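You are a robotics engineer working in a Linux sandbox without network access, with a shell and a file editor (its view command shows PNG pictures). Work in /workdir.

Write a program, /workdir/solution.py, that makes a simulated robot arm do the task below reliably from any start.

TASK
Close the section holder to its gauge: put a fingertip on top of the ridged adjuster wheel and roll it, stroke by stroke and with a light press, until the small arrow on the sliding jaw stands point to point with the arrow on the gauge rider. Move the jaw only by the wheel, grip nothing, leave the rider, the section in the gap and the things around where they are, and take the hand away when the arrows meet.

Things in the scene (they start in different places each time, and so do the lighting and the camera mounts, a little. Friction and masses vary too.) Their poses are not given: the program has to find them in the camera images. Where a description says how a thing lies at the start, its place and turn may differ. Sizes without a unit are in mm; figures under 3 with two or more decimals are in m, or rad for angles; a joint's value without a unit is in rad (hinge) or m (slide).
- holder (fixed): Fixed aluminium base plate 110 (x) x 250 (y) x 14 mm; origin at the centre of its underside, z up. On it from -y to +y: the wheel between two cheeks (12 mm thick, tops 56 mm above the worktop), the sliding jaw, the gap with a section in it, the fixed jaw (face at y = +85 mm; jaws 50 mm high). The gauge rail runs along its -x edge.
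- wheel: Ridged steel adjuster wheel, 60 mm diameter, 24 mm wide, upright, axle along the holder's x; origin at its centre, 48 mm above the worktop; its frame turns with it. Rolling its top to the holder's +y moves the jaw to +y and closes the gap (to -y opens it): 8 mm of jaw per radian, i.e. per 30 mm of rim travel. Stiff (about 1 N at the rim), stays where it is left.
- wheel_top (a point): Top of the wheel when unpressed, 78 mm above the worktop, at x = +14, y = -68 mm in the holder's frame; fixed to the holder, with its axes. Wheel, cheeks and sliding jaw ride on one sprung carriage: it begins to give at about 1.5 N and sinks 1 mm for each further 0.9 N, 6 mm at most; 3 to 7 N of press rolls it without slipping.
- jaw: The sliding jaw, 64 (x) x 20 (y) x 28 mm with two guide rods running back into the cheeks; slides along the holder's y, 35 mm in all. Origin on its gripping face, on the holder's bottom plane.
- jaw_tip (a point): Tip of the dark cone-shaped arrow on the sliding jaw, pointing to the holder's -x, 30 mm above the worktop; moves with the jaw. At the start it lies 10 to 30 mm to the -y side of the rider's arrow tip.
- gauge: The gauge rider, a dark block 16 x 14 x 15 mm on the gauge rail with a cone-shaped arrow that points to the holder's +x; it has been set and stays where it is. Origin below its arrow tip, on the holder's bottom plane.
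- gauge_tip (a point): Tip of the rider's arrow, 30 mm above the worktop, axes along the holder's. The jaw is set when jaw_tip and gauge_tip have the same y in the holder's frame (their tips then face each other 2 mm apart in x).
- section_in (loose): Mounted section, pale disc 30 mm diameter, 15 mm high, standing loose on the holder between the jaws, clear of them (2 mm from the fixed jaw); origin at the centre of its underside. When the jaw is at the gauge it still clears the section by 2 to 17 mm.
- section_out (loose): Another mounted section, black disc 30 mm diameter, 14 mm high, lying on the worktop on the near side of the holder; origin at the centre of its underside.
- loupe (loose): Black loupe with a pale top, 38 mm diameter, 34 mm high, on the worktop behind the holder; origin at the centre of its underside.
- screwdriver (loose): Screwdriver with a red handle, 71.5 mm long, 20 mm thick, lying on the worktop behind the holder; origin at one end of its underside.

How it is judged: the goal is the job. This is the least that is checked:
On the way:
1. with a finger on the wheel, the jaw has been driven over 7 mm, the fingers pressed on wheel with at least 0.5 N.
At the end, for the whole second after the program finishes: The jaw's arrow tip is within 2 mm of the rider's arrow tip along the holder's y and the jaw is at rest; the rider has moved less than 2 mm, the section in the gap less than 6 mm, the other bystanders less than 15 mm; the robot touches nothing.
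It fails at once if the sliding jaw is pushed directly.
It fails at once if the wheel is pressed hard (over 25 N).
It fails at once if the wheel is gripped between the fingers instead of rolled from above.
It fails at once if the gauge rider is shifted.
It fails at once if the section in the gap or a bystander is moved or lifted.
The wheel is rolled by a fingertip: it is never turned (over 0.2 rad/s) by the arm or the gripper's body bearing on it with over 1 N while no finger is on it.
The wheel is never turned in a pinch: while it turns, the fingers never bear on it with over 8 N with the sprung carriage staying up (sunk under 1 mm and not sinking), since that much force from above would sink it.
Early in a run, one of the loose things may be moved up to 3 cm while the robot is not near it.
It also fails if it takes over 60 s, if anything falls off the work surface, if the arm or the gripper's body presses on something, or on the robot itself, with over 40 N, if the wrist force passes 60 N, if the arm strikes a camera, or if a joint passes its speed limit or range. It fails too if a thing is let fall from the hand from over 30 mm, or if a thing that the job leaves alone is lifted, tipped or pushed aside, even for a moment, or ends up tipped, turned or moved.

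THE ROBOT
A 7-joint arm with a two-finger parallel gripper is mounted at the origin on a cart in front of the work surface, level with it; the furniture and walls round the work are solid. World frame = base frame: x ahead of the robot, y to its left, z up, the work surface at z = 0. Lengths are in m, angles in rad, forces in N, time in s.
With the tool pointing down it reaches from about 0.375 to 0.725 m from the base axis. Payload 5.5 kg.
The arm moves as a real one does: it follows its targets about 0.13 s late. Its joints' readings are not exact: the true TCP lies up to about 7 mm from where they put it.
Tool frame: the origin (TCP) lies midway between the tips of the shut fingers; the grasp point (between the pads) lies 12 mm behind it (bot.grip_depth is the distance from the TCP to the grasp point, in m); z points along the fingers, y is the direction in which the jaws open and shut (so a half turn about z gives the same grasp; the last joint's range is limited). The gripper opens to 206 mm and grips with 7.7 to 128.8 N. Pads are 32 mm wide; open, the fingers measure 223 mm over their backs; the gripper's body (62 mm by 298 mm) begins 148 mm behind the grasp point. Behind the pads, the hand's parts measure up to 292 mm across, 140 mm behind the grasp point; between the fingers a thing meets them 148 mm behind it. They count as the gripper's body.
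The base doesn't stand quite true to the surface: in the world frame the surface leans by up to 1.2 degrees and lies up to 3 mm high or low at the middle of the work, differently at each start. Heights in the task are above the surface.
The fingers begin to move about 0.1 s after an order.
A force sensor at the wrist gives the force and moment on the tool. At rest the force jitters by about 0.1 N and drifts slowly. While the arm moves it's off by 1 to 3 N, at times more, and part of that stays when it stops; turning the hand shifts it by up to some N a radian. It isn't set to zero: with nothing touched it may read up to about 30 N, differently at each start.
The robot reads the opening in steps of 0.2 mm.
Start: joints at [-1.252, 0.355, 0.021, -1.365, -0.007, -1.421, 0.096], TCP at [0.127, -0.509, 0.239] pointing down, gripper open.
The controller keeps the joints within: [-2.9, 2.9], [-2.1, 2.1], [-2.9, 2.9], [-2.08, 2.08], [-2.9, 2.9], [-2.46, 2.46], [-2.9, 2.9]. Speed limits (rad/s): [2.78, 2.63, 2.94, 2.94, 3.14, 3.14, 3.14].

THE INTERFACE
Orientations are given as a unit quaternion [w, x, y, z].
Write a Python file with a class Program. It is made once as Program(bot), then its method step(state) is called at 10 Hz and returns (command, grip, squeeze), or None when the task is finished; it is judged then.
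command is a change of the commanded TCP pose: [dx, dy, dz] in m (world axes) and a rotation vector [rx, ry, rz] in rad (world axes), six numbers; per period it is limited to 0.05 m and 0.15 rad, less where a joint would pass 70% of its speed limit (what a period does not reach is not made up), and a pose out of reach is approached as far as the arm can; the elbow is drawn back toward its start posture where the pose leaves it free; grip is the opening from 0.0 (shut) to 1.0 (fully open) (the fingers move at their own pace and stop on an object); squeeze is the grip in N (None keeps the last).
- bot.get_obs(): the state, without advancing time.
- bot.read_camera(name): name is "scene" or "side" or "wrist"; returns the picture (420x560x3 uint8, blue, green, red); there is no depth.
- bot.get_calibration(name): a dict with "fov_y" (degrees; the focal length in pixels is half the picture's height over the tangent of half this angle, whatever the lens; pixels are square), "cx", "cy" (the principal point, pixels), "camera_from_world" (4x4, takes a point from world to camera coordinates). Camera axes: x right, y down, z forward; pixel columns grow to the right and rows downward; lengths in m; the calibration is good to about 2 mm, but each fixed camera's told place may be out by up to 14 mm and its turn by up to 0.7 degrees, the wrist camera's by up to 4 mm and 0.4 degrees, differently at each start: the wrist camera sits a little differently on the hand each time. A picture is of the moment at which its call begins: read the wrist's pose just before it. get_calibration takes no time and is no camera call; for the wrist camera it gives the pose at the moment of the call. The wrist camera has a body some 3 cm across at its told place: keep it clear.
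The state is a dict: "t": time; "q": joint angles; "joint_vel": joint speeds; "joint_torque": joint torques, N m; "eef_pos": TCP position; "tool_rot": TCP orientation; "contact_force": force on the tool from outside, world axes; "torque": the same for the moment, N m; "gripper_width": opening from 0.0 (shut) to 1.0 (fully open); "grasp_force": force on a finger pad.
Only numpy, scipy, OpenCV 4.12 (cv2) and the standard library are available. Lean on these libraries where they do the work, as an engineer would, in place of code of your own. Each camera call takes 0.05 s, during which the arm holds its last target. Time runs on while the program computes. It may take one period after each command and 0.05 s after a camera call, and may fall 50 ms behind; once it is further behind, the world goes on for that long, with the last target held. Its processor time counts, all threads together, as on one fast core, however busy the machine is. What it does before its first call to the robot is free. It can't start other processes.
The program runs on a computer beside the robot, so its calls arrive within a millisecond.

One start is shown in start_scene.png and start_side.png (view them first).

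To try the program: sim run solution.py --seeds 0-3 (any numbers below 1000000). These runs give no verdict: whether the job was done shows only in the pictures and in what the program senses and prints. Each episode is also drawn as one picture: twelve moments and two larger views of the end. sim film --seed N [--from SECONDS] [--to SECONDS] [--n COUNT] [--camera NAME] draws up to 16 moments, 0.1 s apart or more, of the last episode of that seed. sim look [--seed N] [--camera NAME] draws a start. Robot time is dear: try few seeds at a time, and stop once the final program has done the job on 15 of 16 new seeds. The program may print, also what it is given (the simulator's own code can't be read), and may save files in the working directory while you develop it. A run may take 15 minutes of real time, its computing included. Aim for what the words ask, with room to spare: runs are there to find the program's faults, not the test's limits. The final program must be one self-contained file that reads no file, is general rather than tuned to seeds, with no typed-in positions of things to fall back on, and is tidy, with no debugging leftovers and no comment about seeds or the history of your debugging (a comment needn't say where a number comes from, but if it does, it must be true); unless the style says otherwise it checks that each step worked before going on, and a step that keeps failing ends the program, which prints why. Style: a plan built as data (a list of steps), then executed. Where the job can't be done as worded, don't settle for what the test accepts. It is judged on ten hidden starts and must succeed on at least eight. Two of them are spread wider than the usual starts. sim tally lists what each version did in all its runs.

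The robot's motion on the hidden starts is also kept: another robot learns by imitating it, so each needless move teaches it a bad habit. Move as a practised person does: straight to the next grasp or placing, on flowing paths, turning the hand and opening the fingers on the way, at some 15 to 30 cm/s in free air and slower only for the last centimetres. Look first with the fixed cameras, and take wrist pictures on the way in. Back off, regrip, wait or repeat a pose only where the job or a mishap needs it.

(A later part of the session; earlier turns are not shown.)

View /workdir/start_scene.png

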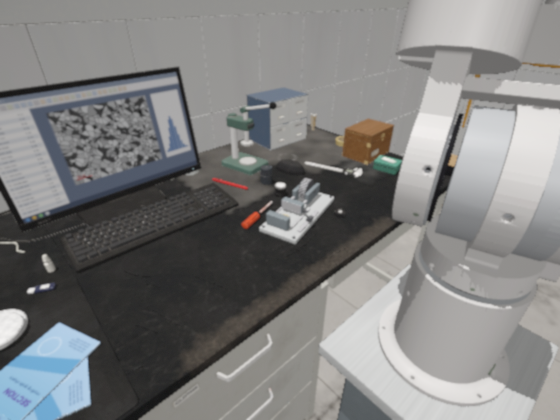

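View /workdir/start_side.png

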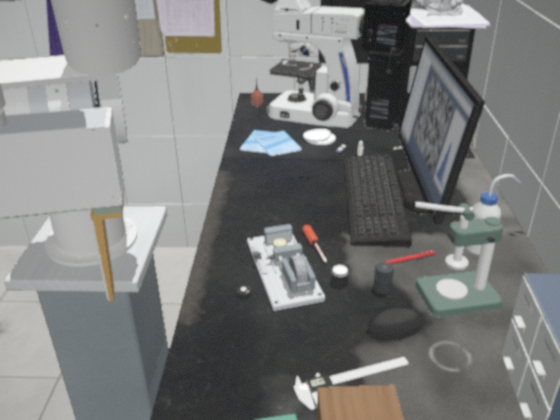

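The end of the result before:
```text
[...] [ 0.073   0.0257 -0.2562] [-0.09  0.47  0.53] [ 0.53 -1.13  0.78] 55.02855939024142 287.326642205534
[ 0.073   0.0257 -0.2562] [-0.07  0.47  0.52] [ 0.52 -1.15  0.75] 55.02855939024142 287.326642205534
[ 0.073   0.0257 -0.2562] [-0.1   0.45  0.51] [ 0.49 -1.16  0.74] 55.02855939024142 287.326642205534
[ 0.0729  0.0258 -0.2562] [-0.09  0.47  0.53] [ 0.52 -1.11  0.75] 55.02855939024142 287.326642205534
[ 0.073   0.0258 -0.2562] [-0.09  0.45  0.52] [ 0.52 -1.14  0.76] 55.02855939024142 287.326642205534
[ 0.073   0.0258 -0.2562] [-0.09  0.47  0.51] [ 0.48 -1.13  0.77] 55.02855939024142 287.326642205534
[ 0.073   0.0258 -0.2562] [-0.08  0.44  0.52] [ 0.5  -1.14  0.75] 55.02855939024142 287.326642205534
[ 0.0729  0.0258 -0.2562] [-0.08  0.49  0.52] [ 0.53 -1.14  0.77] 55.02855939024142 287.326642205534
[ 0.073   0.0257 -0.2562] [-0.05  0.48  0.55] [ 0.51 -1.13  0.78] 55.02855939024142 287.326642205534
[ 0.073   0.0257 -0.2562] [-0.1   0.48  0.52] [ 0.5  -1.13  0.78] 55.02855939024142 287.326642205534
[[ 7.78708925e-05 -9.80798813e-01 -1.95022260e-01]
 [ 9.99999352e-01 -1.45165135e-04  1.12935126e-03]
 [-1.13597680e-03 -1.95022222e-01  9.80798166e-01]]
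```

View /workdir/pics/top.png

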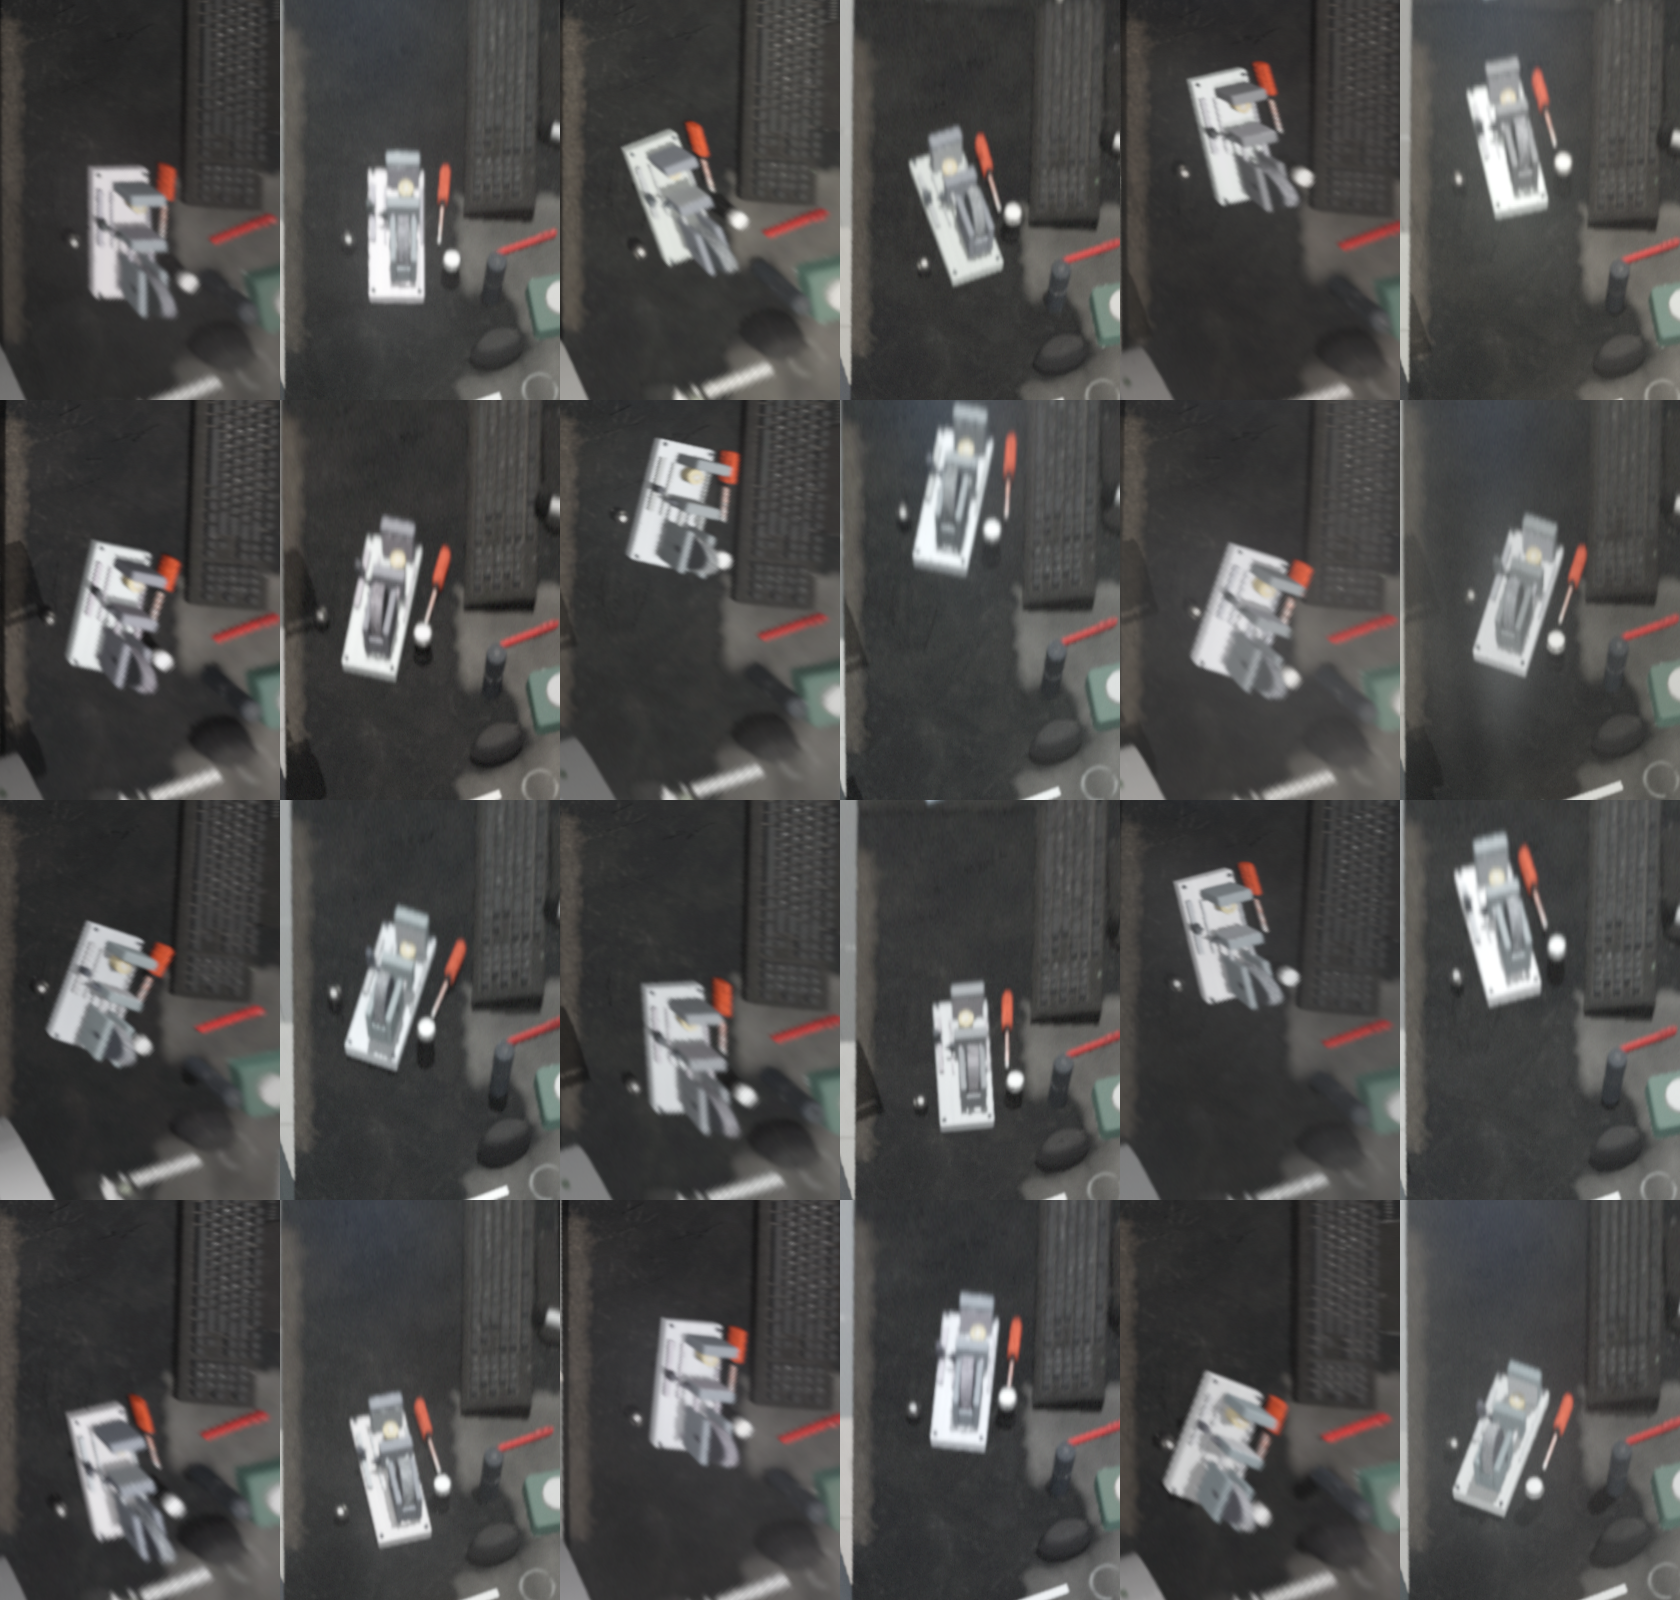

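```bash
cd /workdir; cat > probe2.py <<'E'
import numpy as np, cv2, pickle
from scipy.spatial.transform import Rotation as Ro
def K(c):
    f=210/np.tan(np.radians(c['fov_y'])/2); return np.array([[f,0,c['cx']],[0,f,c['cy']],[0,0,1]])
def coarse(views):
    s=.004
    A=np.array([[s,0,.2],[0,s,-.5],[0,0,.014],[0,0,1]])
    tops=[cv2.warpPerspective(im.min(2),K(c)@c['camera_from_world'][:3]@A,(170,250),flags=cv2.WARP_INVERSE_MAP|1) for im,c in views]
    top=np.clip(np.minimum(*tops),60,130).astype(np.float32)
    u,v=np.meshgrid(*[np.arange(-40,41)*s]*2)
    best=[]
    for a in np.radians(np.arange(-88,90,4)):
        x=abs(u*np.cos(a)+v*np.sin(a));y=abs(-u*np.sin(a)+v*np.cos(a))
        e=np.maximum(x-.055,y-.125)
        ins=e<0; ring=(e>0)&(e<.022)
        k=ins/ins.sum()-ring/ring.sum()
        r=cv2.filter2D(top,-1,k.astype(np.float32))
        _,m,_,l=cv2.minMaxLoc(r); best.append((m,.2+l[0]*s,-.5+l[1]*s,a))
    return max(best)
class Program:
    def __init__(s,bot):
        s.bot=bot;o=bot.get_obs();s.id=int(abs(o['contact_force'][0])*1e4)
        m,x,y,a=coarse([(bot.read_camera(c),bot.get_calibration(c)) for c in ['scene','side']])
        print(m,x,y,a)
        s.p=o['eef_pos'].copy();R=Ro.from_quat(o['tool_rot'],scalar_first=True).as_matrix();s.yaw=np.arctan2(R[1,0],R[0,0])
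        Rz=Ro.from_euler('z',a); w=np.array([x,y,0])+Rz.apply([.014,-.078,0])
        s.way=[];p0=s.p.copy();y0=s.yaw
        p1=w+[0,0,.2];p2=w+[0,0,.105]
        for i in range(1,31):
            u=i/30;u=u*u*(3-2*u)
            r=np.hypot(*p0[:2])*(1-u)+np.hypot(*p1[:2])*u;th=np.arctan2(p0[1],p0[0])*(1-u)+np.arctan2(p1[1],p1[0])*u
            s.way.append((np.array([r*np.cos(th),r*np.sin(th),p0[2]*(1-u)+p1[2]*u]),y0*(1-u)+(a+np.pi/2)*u))
        s.way+=[s.way[-1]]*5
        for i in range(1,11): s.way.append((p1+(p2-p1)*i/10,a+np.pi/2))
        s.way+=[s.way[-1]]*8
        s.i=0;s.log=[];s.c=(x,y,a)
    def step(s,st):
        o=s.bot.get_obs();c=s.bot.get_calibration('wrist');im=s.bot.read_camera('wrist') if s.i>=16 and s.i%2==0 else None
        s.log.append((o,c,im,s.p.copy(),s.yaw))
        if s.i==len(s.way):
            pickle.dump((s.c,s.log),open('d/fly_%d.pkl'%s.id,'wb'));print(s.id,o['q'],o['eef_pos']-s.p);return None
        p,y=s.way[s.i];s.i+=1
        cmd=np.r_[p-s.p,0,0,y-s.yaw];s.p=p;s.yaw=y
        return cmd,0.,20
E
python3 - <<'E'
import pickle,glob,time
from probe2 import *
for f in sorted(glob.glob('d/start_*.pkl')):
    d=pickle.load(open(f,'rb'));t=time.time();print(np.round(coarse([(d[c],d[c+'_cal']) for c in ['scene','side']]),3),time.time()-t)
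E
sim run probe2.py --seeds 0-2
```

```text
[48.043  0.484 -0.06   0.   ] 0.15192914009094238
[4.8441e+01 4.7200e-01 4.0000e-03 3.4900e-01] 0.14886856079101562
[47.547  0.464  0.132  0.209] 0.1221170425415039
[ 4.7669e+01  4.5600e-01 -1.2000e-02 -2.0900e-01] 0.12682771682739258
[46.559  0.472  0.192 -0.209] 0.12141537666320801
[ 5.0242e+01  4.8000e-01 -1.6000e-02 -3.4900e-01] 0.12340998649597168
[ 4.5806e+01  4.6400e-01  1.6000e-02 -2.7900e-01] 0.1196596622467041
[47.043  0.492 -0.096  0.07 ] 0.12212419509887695
[48.774  0.444  0.132  0.279] 0.12069511413574219
[44.162  0.468 -0.144  0.209] 0.12202048301696777
[52.489  0.2    0.284  0.   ] 0.11788702011108398
[47.663  0.448 -0.084 -0.349] 0.12234091758728027
seed 0: ran (7.73 s, 0.08 s of it while the program computed)
  peaks (forces smoothed over 0.04 s; joint_speed as a share of its limit): {'wrist_N': 2.96, 'joint_speed': 0.23}
  printed:
    48.77406692504883 0.444 0.132 0.2792526803190927
    51761 [ 0.10419417  0.33451362  0.15430003 -1.7781151  -0.05892254 -1.03273397
     -1.5293213 ] [ 0.00040828 -0.00044941  0.00038411]
seed 1: ran (7.76 s, 0.11 s of it while the program computed)
  peaks (forces smoothed over 0.04 s; joint_speed as a share of its limit): {'wrist_N': 2.48, 'joint_speed': 0.27}
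  printed:
    48.441314697265625 0.47200000000000003 0.0040000000000000036 0.3490658503988659
    14950 [-0.15678816  0.39551092  0.16649081 -1.683773   -0.07306371 -1.06779544
     -1.81984759] [ 0.00035208 -0.00049713  0.00038257]
seed 2: ran (7.75 s, 0.1 s of it while the program computed)
  peaks (forces smoothed over 0.04 s; joint_speed as a share of its limit): {'wrist_N': 2.37, 'joint_speed': 0.21}
  printed:
    45.80605697631836 0.464 0.016000000000000014 -0.2792526803190927
    3867 [-0.11357749  0.30386578  0.09817339 -1.82569148 -0.03464949 -1.01302739
     -1.29289107] [ 0.00034333 -0.00050599  0.0003763 ]
seed 0 drawn, picture: /workdir/pics/film_23_0.png
seed 1 drawn, picture: /workdir/pics/film_23_1.png
seed 2 drawn, picture: /workdir/pics/film_23_2.png
3 run
```

```bash
cd /workdir; cat > v3.py <<'E'
import pickle,glob,cv2,numpy as np
rows=[]
for f in sorted(glob.glob('d/fly_*.pkl')):
    c,log=pickle.load(open(f,'rb'))
    rows.append(np.hstack([log[i][2] for i in (24,34,52)]))
cv2.imwrite('pics/fly.png',np.vstack(rows))
cv2.imwrite('pics/z.png',cv2.resize(log[52][2][20:340,120:420],None,fx=4,fy=4,interpolation=cv2.INTER_CUBIC))
for o,c,im,p,y in log: print(round(o['t'],2),np.round(o['eef_pos'],4),np.round((o['eef_pos']-p)*1e3,1),np.round(o['contact_force'],2),round(o['gripper_width'],3))
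E
python3 v3.py
```

View /workdir/pics/fly.png

View /workdir/pics/z.png

View /workdir/pics/film_23_0.png

```text
0.18 [ 0.1272 -0.509   0.2381] [-0. -0.  0.] [  5.19  10.04 -16.72] 1.0
0.28 [ 0.1272 -0.509   0.2381] [-2.4 -0.7  0.1] [  5.19   9.91 -16.69] 1.0
0.38 [ 0.1276 -0.5089  0.2381] [-8.8 -2.9  0.5] [  3.15   9.89 -16.31] 0.923
0.48 [ 0.1332 -0.5072  0.2379] [-14.2  -4.9   0.8] [  3.86   9.31 -16.59] 0.804
0.58 [ 0.1444 -0.503   0.2372] [-17.8  -6.2   1. ] [  1.76   9.83 -17.54] 0.681
0.68 [ 0.16   -0.4974  0.2364] [-20.1  -7.9   1.1] [  1.93  10.34 -16.62] 0.556
0.78 [ 0.1778 -0.49    0.2356] [-22.8 -10.    1.4] [  1.7    9.72 -16.44] 0.432
0.88 [ 0.1979 -0.481   0.2346] [-25.5 -12.8   1.7] [  1.47   8.72 -17.5 ] 0.308
0.98 [ 0.2203 -0.4697  0.2333] [-27.6 -15.7   1.9] [  0.85   8.47 -18.12] 0.182
1.08 [ 0.2444 -0.4559  0.2319] [-28.9 -18.7   2. ] [  1.08  10.68 -16.15] 0.058
1.18 [ 0.2696 -0.4394  0.2304] [-29.5 -21.7   2.1] [  1.24   8.23 -16.68] 0.007
1.28 [ 0.2953 -0.4204  0.2287] [-29.5 -24.8   2.3] [ -1.38   8.59 -16.37] 0.002
1.38 [ 0.321  -0.3987  0.227 ] [-28.8 -27.7   2.3] [  0.51   9.81 -16.36] 0.002
1.48 [ 0.3461 -0.3744  0.2253] [-27.5 -30.4   2.4] [ -0.22   7.8  -15.88] 0.002
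1.58 [ 0.37   -0.3478  0.2234] [-25.7 -32.8   2.5] [ -1.67   7.53 -16.13] 0.002
1.68 [ 0.3924 -0.3191  0.2216] [-23.4 -34.8   2.5] [ -2.04   5.32 -17.26] 0.002
1.78 [ 0.4127 -0.2887  0.2197] [-20.8 -36.3   2.5] [ -4.06   5.7  -17.49] 0.002
1.93 [ 0.4349 -0.248   0.2173] [-13.8 -28.3   2. ] [ -1.13   4.04 -16.3 ] 0.002
2.03 [ 0.4463 -0.2244  0.216 ] [-14.8 -37.6   2.6] [ -1.37   1.73 -16.32] 0.002
2.18 [ 0.4616 -0.1832  0.2136] [ -9.4 -29.2   1.9] [ -3.37   2.37 -17.43] 0.002
2.28 [ 0.4693 -0.1587  0.2123] [ -9.  -36.6   2.4] [ -0.76   1.12 -15.97] 0.002
2.43 [ 0.4781 -0.1189  0.2101] [ -5.1 -27.3   1.8] [ -0.85   0.99 -18.16] 0.002
2.53 [ 0.4822 -0.0958  0.2089] [ -3.9 -33.1   2.2] [ -3.6   -1.96 -16.42] 0.002
2.68 [ 0.4856 -0.0599  0.207 ] [ -1.7 -23.9   1.7] [ -0.53  -0.75 -17.68] 0.002
2.78 [ 0.4866 -0.0395  0.2059] [ -0.4 -27.5   1.9] [  1.84  -2.07 -18.44] 0.002
2.93 [ 0.4862 -0.0097  0.2043] [  0.3 -18.8   1.5] [  0.97  -0.96 -16.6 ] 0.002
3.03 [0.4854 0.0064 0.2035] [  1.3 -20.7   1.6] [  1.97  -3.25 -15.  ] 0.002
3.18 [0.4834 0.0284 0.2023] [  1.2 -13.1   1.2] [  1.5   -2.91 -17.26] 0.002
3.28 [0.4825 0.0406 0.2018] [  2.  -11.5   1.3] [  2.82  -2.74 -16.97] 0.002
3.43 [0.4809 0.0542 0.2013] [ 1.6 -4.5  1.1] [  2.46  -1.53 -16.32] 0.002
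3.53 [0.4797 0.0567 0.2011] [ 0.7 -4.1  1.1] [  3.2   -2.21 -17.39] 0.002
3.68 [0.4771 0.0588 0.2008] [-1.9 -2.1  0.8] [  2.2   -2.54 -17.01] 0.002
3.78 [0.4776 0.0594 0.2014] [-1.3 -1.4  1.4] [  2.58  -2.6  -16.54] 0.002
3.93 [0.4793 0.0596 0.2013] [ 0.4 -1.3  1.3] [  2.66  -2.6  -16.97] 0.002
4.03 [0.4792 0.0602 0.2006] [ 0.3 -0.7  0.6] [  2.46  -2.14 -16.64] 0.002
4.18 [0.4792 0.0602 0.2003] [ 0.3 -0.7  0.3] [  2.74  -2.72 -16.8 ] 0.002
4.28 [0.4795 0.0606 0.1997] [ 0.5 -0.3  9.2] [  1.    -2.7  -16.54] 0.002
4.43 [0.4826 0.0611 0.1927] [ 3.6  0.2 11.7] [  2.52  -2.51 -15.93] 0.002
4.53 [0.4812 0.0612 0.1839] [ 2.3  0.3 12.4] [  3.34  -1.66 -16.84] 0.002
4.68 [0.4775 0.0602 0.1704] [-1.4 -0.7  8.4] [  1.48  -3.9  -16.73] 0.002
4.78 [0.4793 0.061  0.1636] [ 0.4  0.1 11.1] [  2.67  -2.78 -16.45] 0.002
4.93 [0.4784 0.0606 0.1521] [-0.5 -0.3  9.1] [  2.56  -2.16 -16.51] 0.002
5.03 [0.4795 0.0611 0.1448] [ 0.5  0.2 11.3] [  3.31  -2.62 -16.54] 0.002
5.18 [0.4781 0.0605 0.1329] [-0.8 -0.4  8.9] [  1.79  -3.93 -17.12] 0.002
5.28 [0.4794 0.061  0.1257] [ 0.5  0.1 11.2] [  3.4   -2.83 -16.61] 0.002
5.43 [0.4783 0.0603 0.114 ] [-0.7 -0.5  9. ] [  1.96  -2.97 -16.83] 0.002
5.53 [0.4787 0.0604 0.1076] [-0.2 -0.5  2.6] [  3.36  -2.4  -17.31] 0.002
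5.68 [0.4774 0.0593 0.1044] [-1.6 -1.6 -0.6] [  2.94  -2.56 -16.71] 0.002
5.78 [0.4764 0.0596 0.1043] [-2.5 -1.2 -0.7] [  2.48  -2.66 -16.78] 0.002
5.93 [0.4778 0.0598 0.1051] [-1.2 -1.1  0.1] [  3.23  -2.6  -16.44] 0.002
6.03 [0.4788 0.0604 0.1054] [-0.2 -0.5  0.4] [  2.9   -2.29 -16.69] 0.002
6.18 [0.4791 0.0603 0.1054] [ 0.1 -0.6  0.4] [  2.74  -2.51 -16.81] 0.002
6.28 [0.479  0.0605 0.1053] [ 0.1 -0.3  0.3] [  2.5   -2.38 -17.  ] 0.002
6.43 [0.4794 0.0604 0.1054] [ 0.4 -0.4  0.4] [  2.72  -2.6  -16.81] 0.002
```

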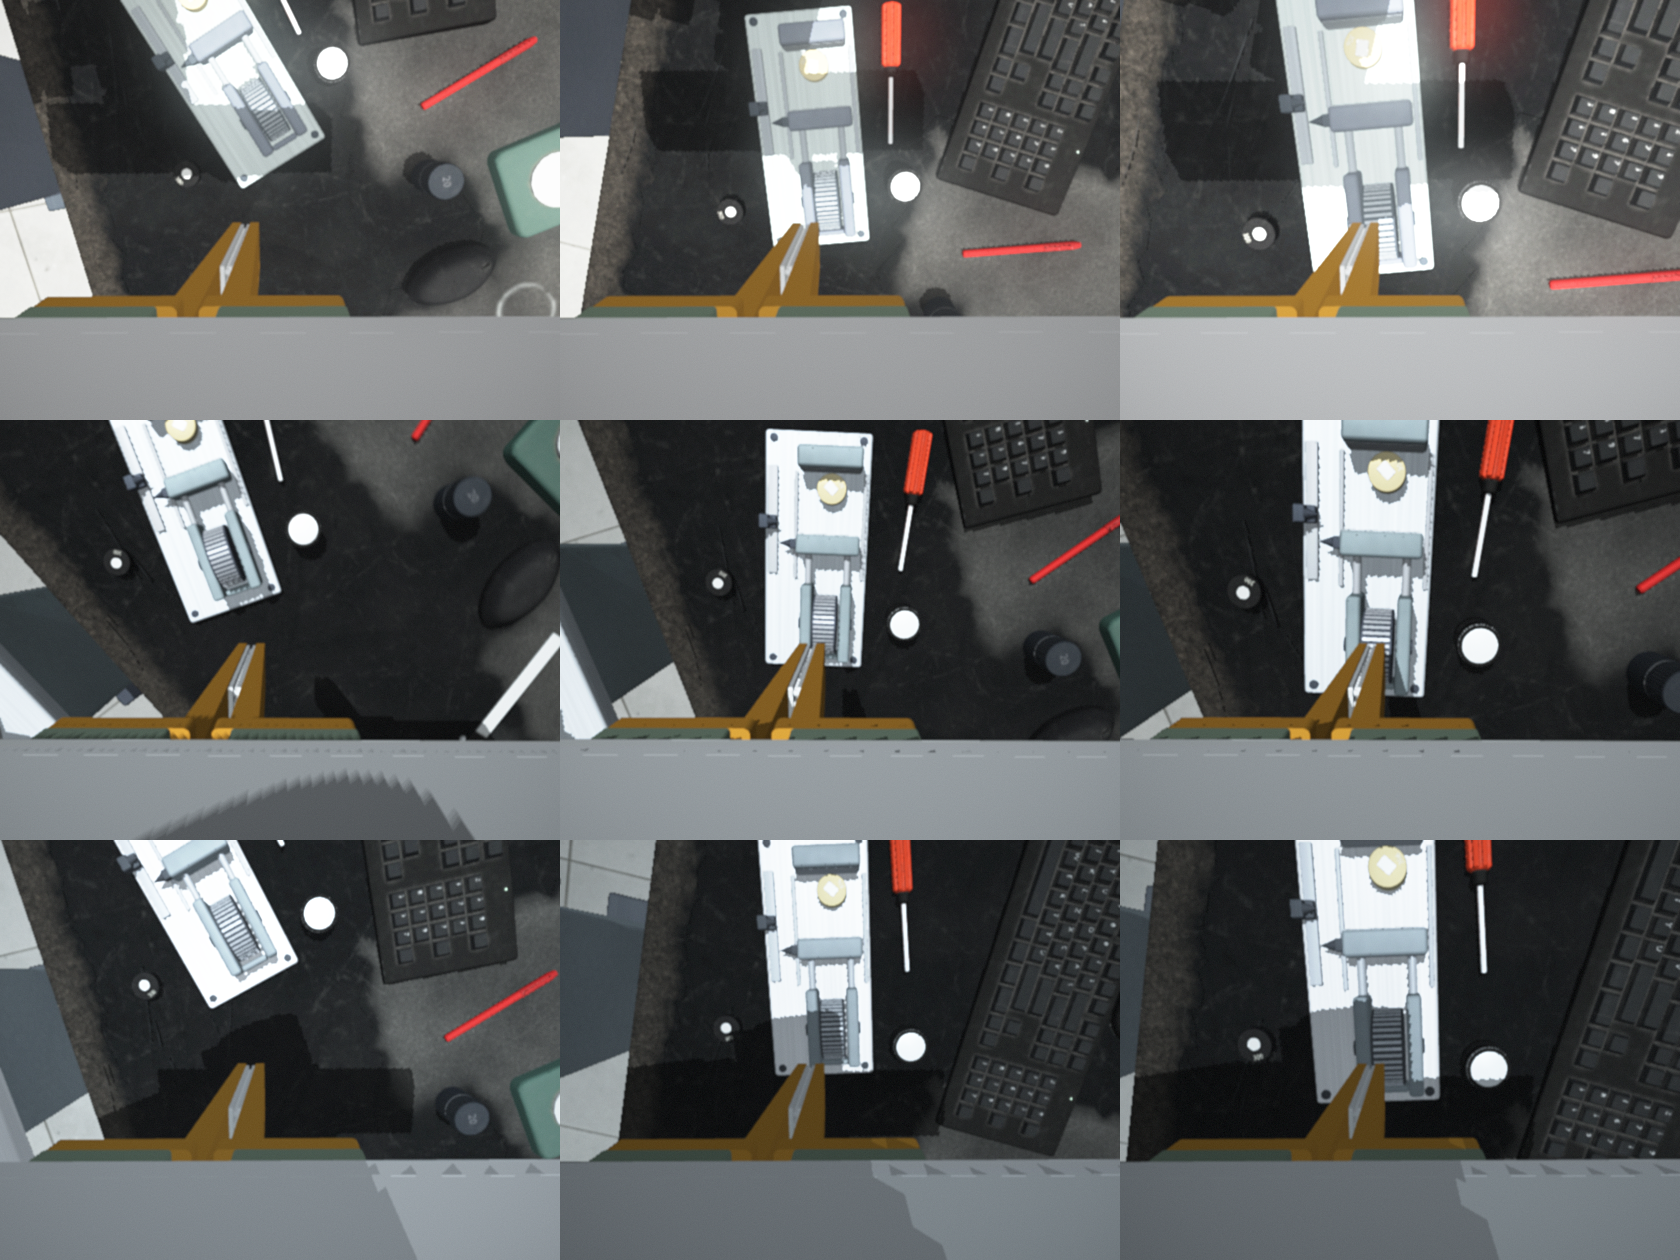

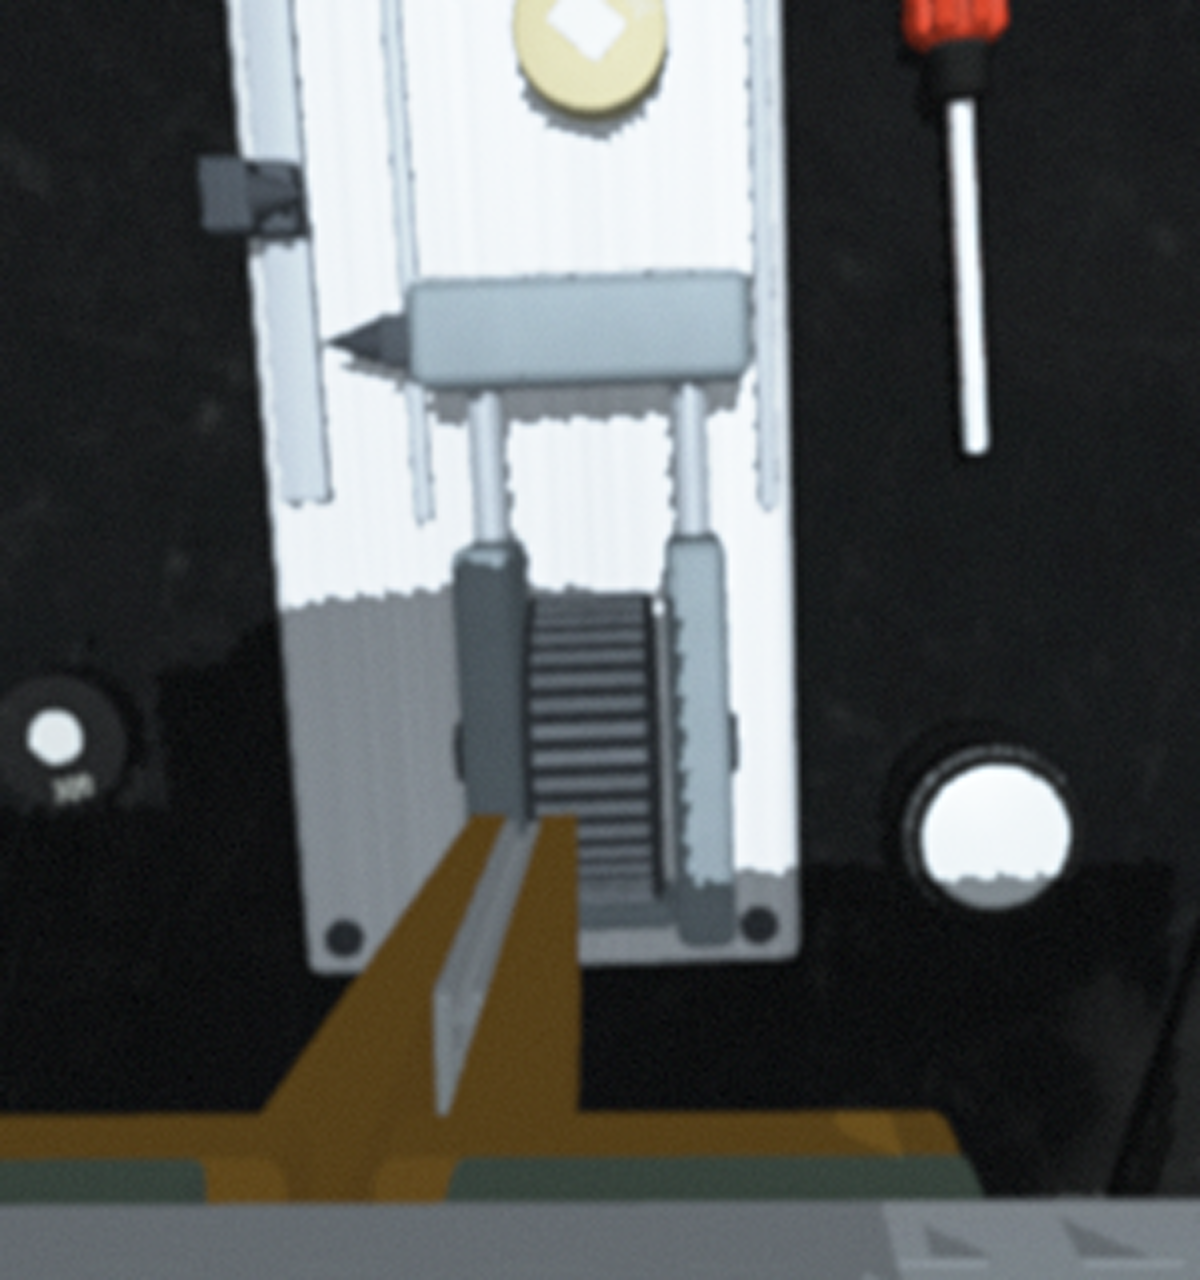

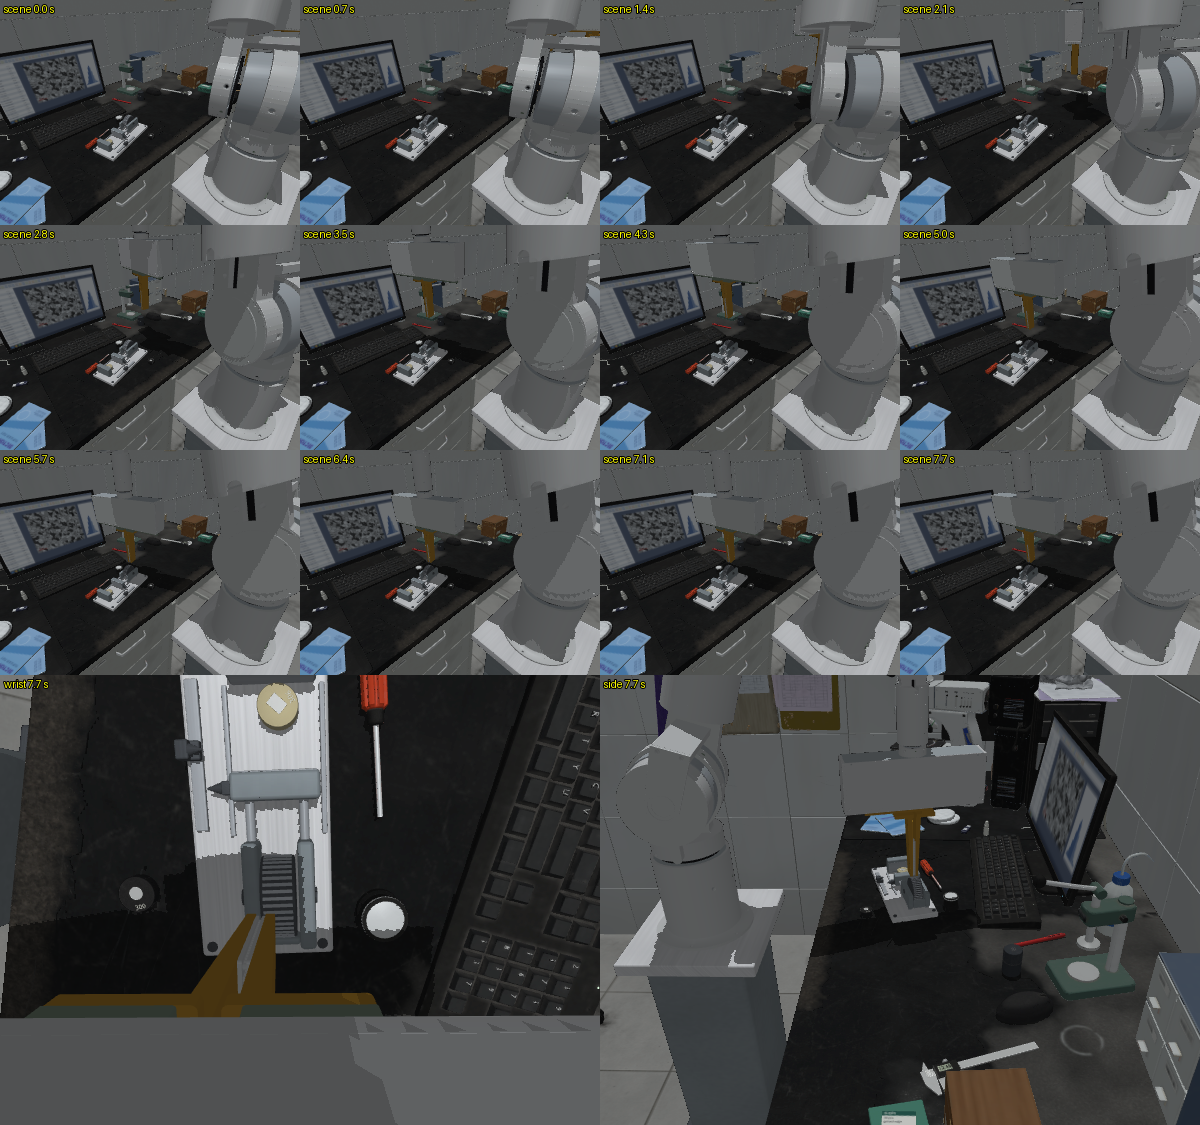

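```bash
cd /workdir; cat > vis.py <<'E'
import numpy as np, cv2
from scipy.spatial.transform import Rotation
from scipy.optimize import least_squares
from scipy.ndimage import map_coordinates, gaussian_filter1d
PLATE=np.array([.055,.125,.014])
class View:
    def __init__(s,image,cal):
        f=image.shape[0]/2/np.tan(np.radians(cal['fov_y'])/2)
        s.image=image; s.K=np.array([[f,0,cal['cx']],[0,f,cal['cy']],[0,0,1]]);s.T=np.array(cal['camera_from_world'])
        s.P=s.K@s.T[:3]
    def project(s,p):
        h=p@s.P[:,:3].T+s.P[:,3]; return h[...,:2]/h[...,2:]
    def sample(s,img,uv): return map_coordinates(img,[uv[...,1],uv[...,0]],order=1,cval=np.nan)
def to_world(pose,p): return Rotation.from_euler('xyz',pose[3:]).apply(p.reshape(-1,3)).reshape(p.shape)+pose[:3]
def outline():
    P=[];N=[]
    for sg in(-1,1):
        for y in np.linspace(-.115,.115,40): P.append([sg*.055,y,.014]);N.append([sg,0,0])
        for x in np.linspace(-.048,.048,20): P.append([x,sg*.125,.014]);N.append([0,sg,0])
    return np.array(P),np.array(N,float)
def fit(view,pose,reaches=(.02,.008,.003),dbg=None):
    P,N=outline(); g=view.image.min(2).astype(np.float32)
    im=view.image.astype(int); orange=cv2.dilate(((im[...,2]-im[...,0])>35).astype(np.uint8),np.ones((7,7)))>0
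    g[orange]=np.nan; g[292:]=np.nan
    for reach in reaches:
        s=np.arange(-reach,reach+1e-9,.00025)
        pts=to_world(pose,P[:,None]+s[None,:,None]*N[:,None])
        uv=view.project(pts); pr=view.sample(g,uv)
        gr=-gaussian_filter1d(pr,2,axis=1,order=1,mode='nearest')
        k=10; out=np.pad(pr,((0,0),(0,k)),mode='edge')[:,k:]
        gr=np.nan_to_num(gr/(out+20))
        i=gr.argmax(1); ok=(gr.max(1)>.03)&(i>0)&(i<len(s)-1)
        if reach<.004:
            gr=np.nan_to_num(-gaussian_filter1d(pr,2,axis=1,order=1,mode='nearest'));i=gr.argmax(1);ok&=np.isfinite(pr).all(1)
        e=uv[np.arange(len(P)),i][ok]
        Tg=np.cross(N,[0,0,1.])[ok];Pk=P[ok]
        def res(x):
            a=view.project(to_world(x,Pk));b=view.project(to_world(x,Pk+.01*Tg));d=b-a;d/=np.linalg.norm(d,axis=1)[:,None]
            return np.r_[(e-a)[:,0]*d[:,1]-(e-a)[:,1]*d[:,0],x[2]/.006,x[3]/.01,x[4]/.01]
        r=least_squares(res,pose,loss='soft_l1' if reach>.01 else 'cauchy',f_scale=max(.5,reach*100),x_scale=[.001]*3+[.01]*3);pose=r.x
    return pose,e,r.fun[:-3]
def rect(view,pose,z,x0,x1,y0,y1,s):
    X,Y=np.meshgrid(np.arange(x0,x1,s),np.arange(y1,y0,-s))
    uv=view.project(to_world(pose,np.stack([X,Y,X*0+z],-1))).astype(np.float32)
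    return cv2.remap(view.image,uv[...,0],uv[...,1],cv2.INTER_CUBIC)
E
cat > v4.py <<'E'
import pickle,glob
from vis import *
np.set_printoptions(precision=2,suppress=True,linewidth=150)
rows=[];full=[]
for f in sorted(glob.glob('d/fly_*.pkl')):
    c,log=pickle.load(open(f,'rb'));pose=np.array([c[0],c[1],0,0,0,c[2]]);row=[]
    for i in (26,28,30,34,38,42,46,52):
        o,cal,im,_,_=log[i];v=View(im,cal);pose,e,r=fit(v,pose)
        print(f,i,o['eef_pos'][2].round(3),pose[:3]*1e3,np.degrees(pose[3:]),len(e),(abs(r)<1).sum(),np.median(abs(r)).round(2))
        if i in(34,52): row.append(rect(v,pose,.03,-.07,.01,-.03,.05,.0002))
        if i==34: full.append(rect(v,pose,.014,-.07,.07,-.135,.135,.0003))
    rows.append(np.vstack(row))
cv2.imwrite('pics/r.png',np.hstack(rows));cv2.imwrite('pics/full.png',np.hstack(full))
for f in sorted(glob.glob('d/start_*.pkl')):
    im=pickle.load(open(f,'rb'))['wrist'].astype(int);m=((im[...,2]-im[...,0])>35)&(im[...,1]>im[...,0]+15);m[:200]=0;m[240:]=0
    out=[]
    for sl in (slice(0,150),slice(380,480)):
        y,x=np.nonzero(m[:,sl]);t=y.min();out+=[t,x[y<=t+1].mean()+sl.start]
    print(np.array(out))
E
python3 v4.py
```

View /workdir/pics/r.png

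View /workdir/pics/full.png

```text
d/fly_14950.pkl 26 0.204 [478.32  -3.16  -1.44] [ 0.    0.03 21.01] 89 89 0.06
d/fly_14950.pkl 28 0.202 [478.58  -3.02  -1.4 ] [-0.17  0.06 21.03] 91 91 0.05
d/fly_14950.pkl 30 0.202 [478.71  -3.11  -1.56] [-0.11  0.46 21.04] 106 106 0.18
d/fly_14950.pkl 34 0.201 [478.76  -3.12  -1.62] [-0.16  0.4  21.03] 107 107 0.19
d/fly_14950.pkl 38 0.184 [478.72  -3.17  -1.69] [-0.17  0.2  21.03] 100 100 0.16
d/fly_14950.pkl 42 0.145 [478.53  -2.69  -0.58] [-0.16  0.   20.99] 85 85 0.2
d/fly_14950.pkl 46 0.108 [478.34  -2.93  -1.55] [-0.27 -0.01 20.99] 81 81 0.27
d/fly_14950.pkl 52 0.105 [478.32  -2.89  -1.38] [-0.29  0.01 21.03] 81 81 0.2
d/fly_3867.pkl 26 0.204 [466.62   3.67  -4.  ] [  0.84  -0.02 -18.39] 91 91 0.09
d/fly_3867.pkl 28 0.202 [466.97   4.09  -4.32] [  0.4   -0.02 -18.37] 87 87 0.09
d/fly_3867.pkl 30 0.201 [467.22   4.19  -3.86] [  0.37  -0.09 -18.45] 106 106 0.11
d/fly_3867.pkl 34 0.201 [467.27   4.24  -3.7 ] [  0.08   0.03 -18.51] 104 104 0.06
d/fly_3867.pkl 38 0.184 [467.13   4.19  -4.34] [  0.12  -0.07 -18.51] 105 105 0.03
d/fly_3867.pkl 42 0.145 [466.75   3.58  -5.25] [  0.83  -0.03 -18.51] 85 85 0.11
d/fly_3867.pkl 46 0.108 [466.35   3.5   -5.07] [  0.72  -0.04 -18.54] 82 82 0.13
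d/fly_3867.pkl 52 0.105 [466.36   3.43  -4.9 ] [  0.7   -0.02 -18.52] 82 82 0.15
d/fly_51761.pkl 26 0.203 [454.75 139.12   3.69] [ 0.27  0.03 15.79] 82 80 0.1
d/fly_51761.pkl 28 0.202 [454.95 139.71   3.3 ] [ 0.13  0.01 15.77] 85 85 0.09
d/fly_51761.pkl 30 0.201 [455.04 140.08   3.76] [ 0.21 -0.02 15.78] 87 87 0.04
d/fly_51761.pkl 34 0.201 [454.96 140.45   3.39] [ 0.2   0.03 15.78] 87 85 0.09
d/fly_51761.pkl 38 0.184 [455.14 139.99   3.23] [ 0.26  0.   15.79] 86 86 0.08
d/fly_51761.pkl 42 0.145 [455.13 139.82   2.73] [ 0.35 -0.   15.77] 81 81 0.05
d/fly_51761.pkl 46 0.108 [455.13 139.79   2.69] [ 0.41  0.   15.75] 77 77 0.09
d/fly_51761.pkl 52 0.105 [455.19 139.61   2.48] [ 0.45  0.   15.74] 77 77 0.03
[218.    83.7  218.   416.33]
[222.    77.85 223.   413.29]
[220.    80.67 223.   416.31]
[214.    83.39 216.   419.31]
[222.   79.  222.  417.5]
[222.    79.63 222.   411.27]
[223.   83.6 225.  418. ]
[220.    80.36 221.   417.8 ]
[224.    81.71 224.   418.8 ]
[220.    81.67 223.   425.  ]
[222.    80.2  222.   420.31]
[223.   86.6 225.  419. ]
```

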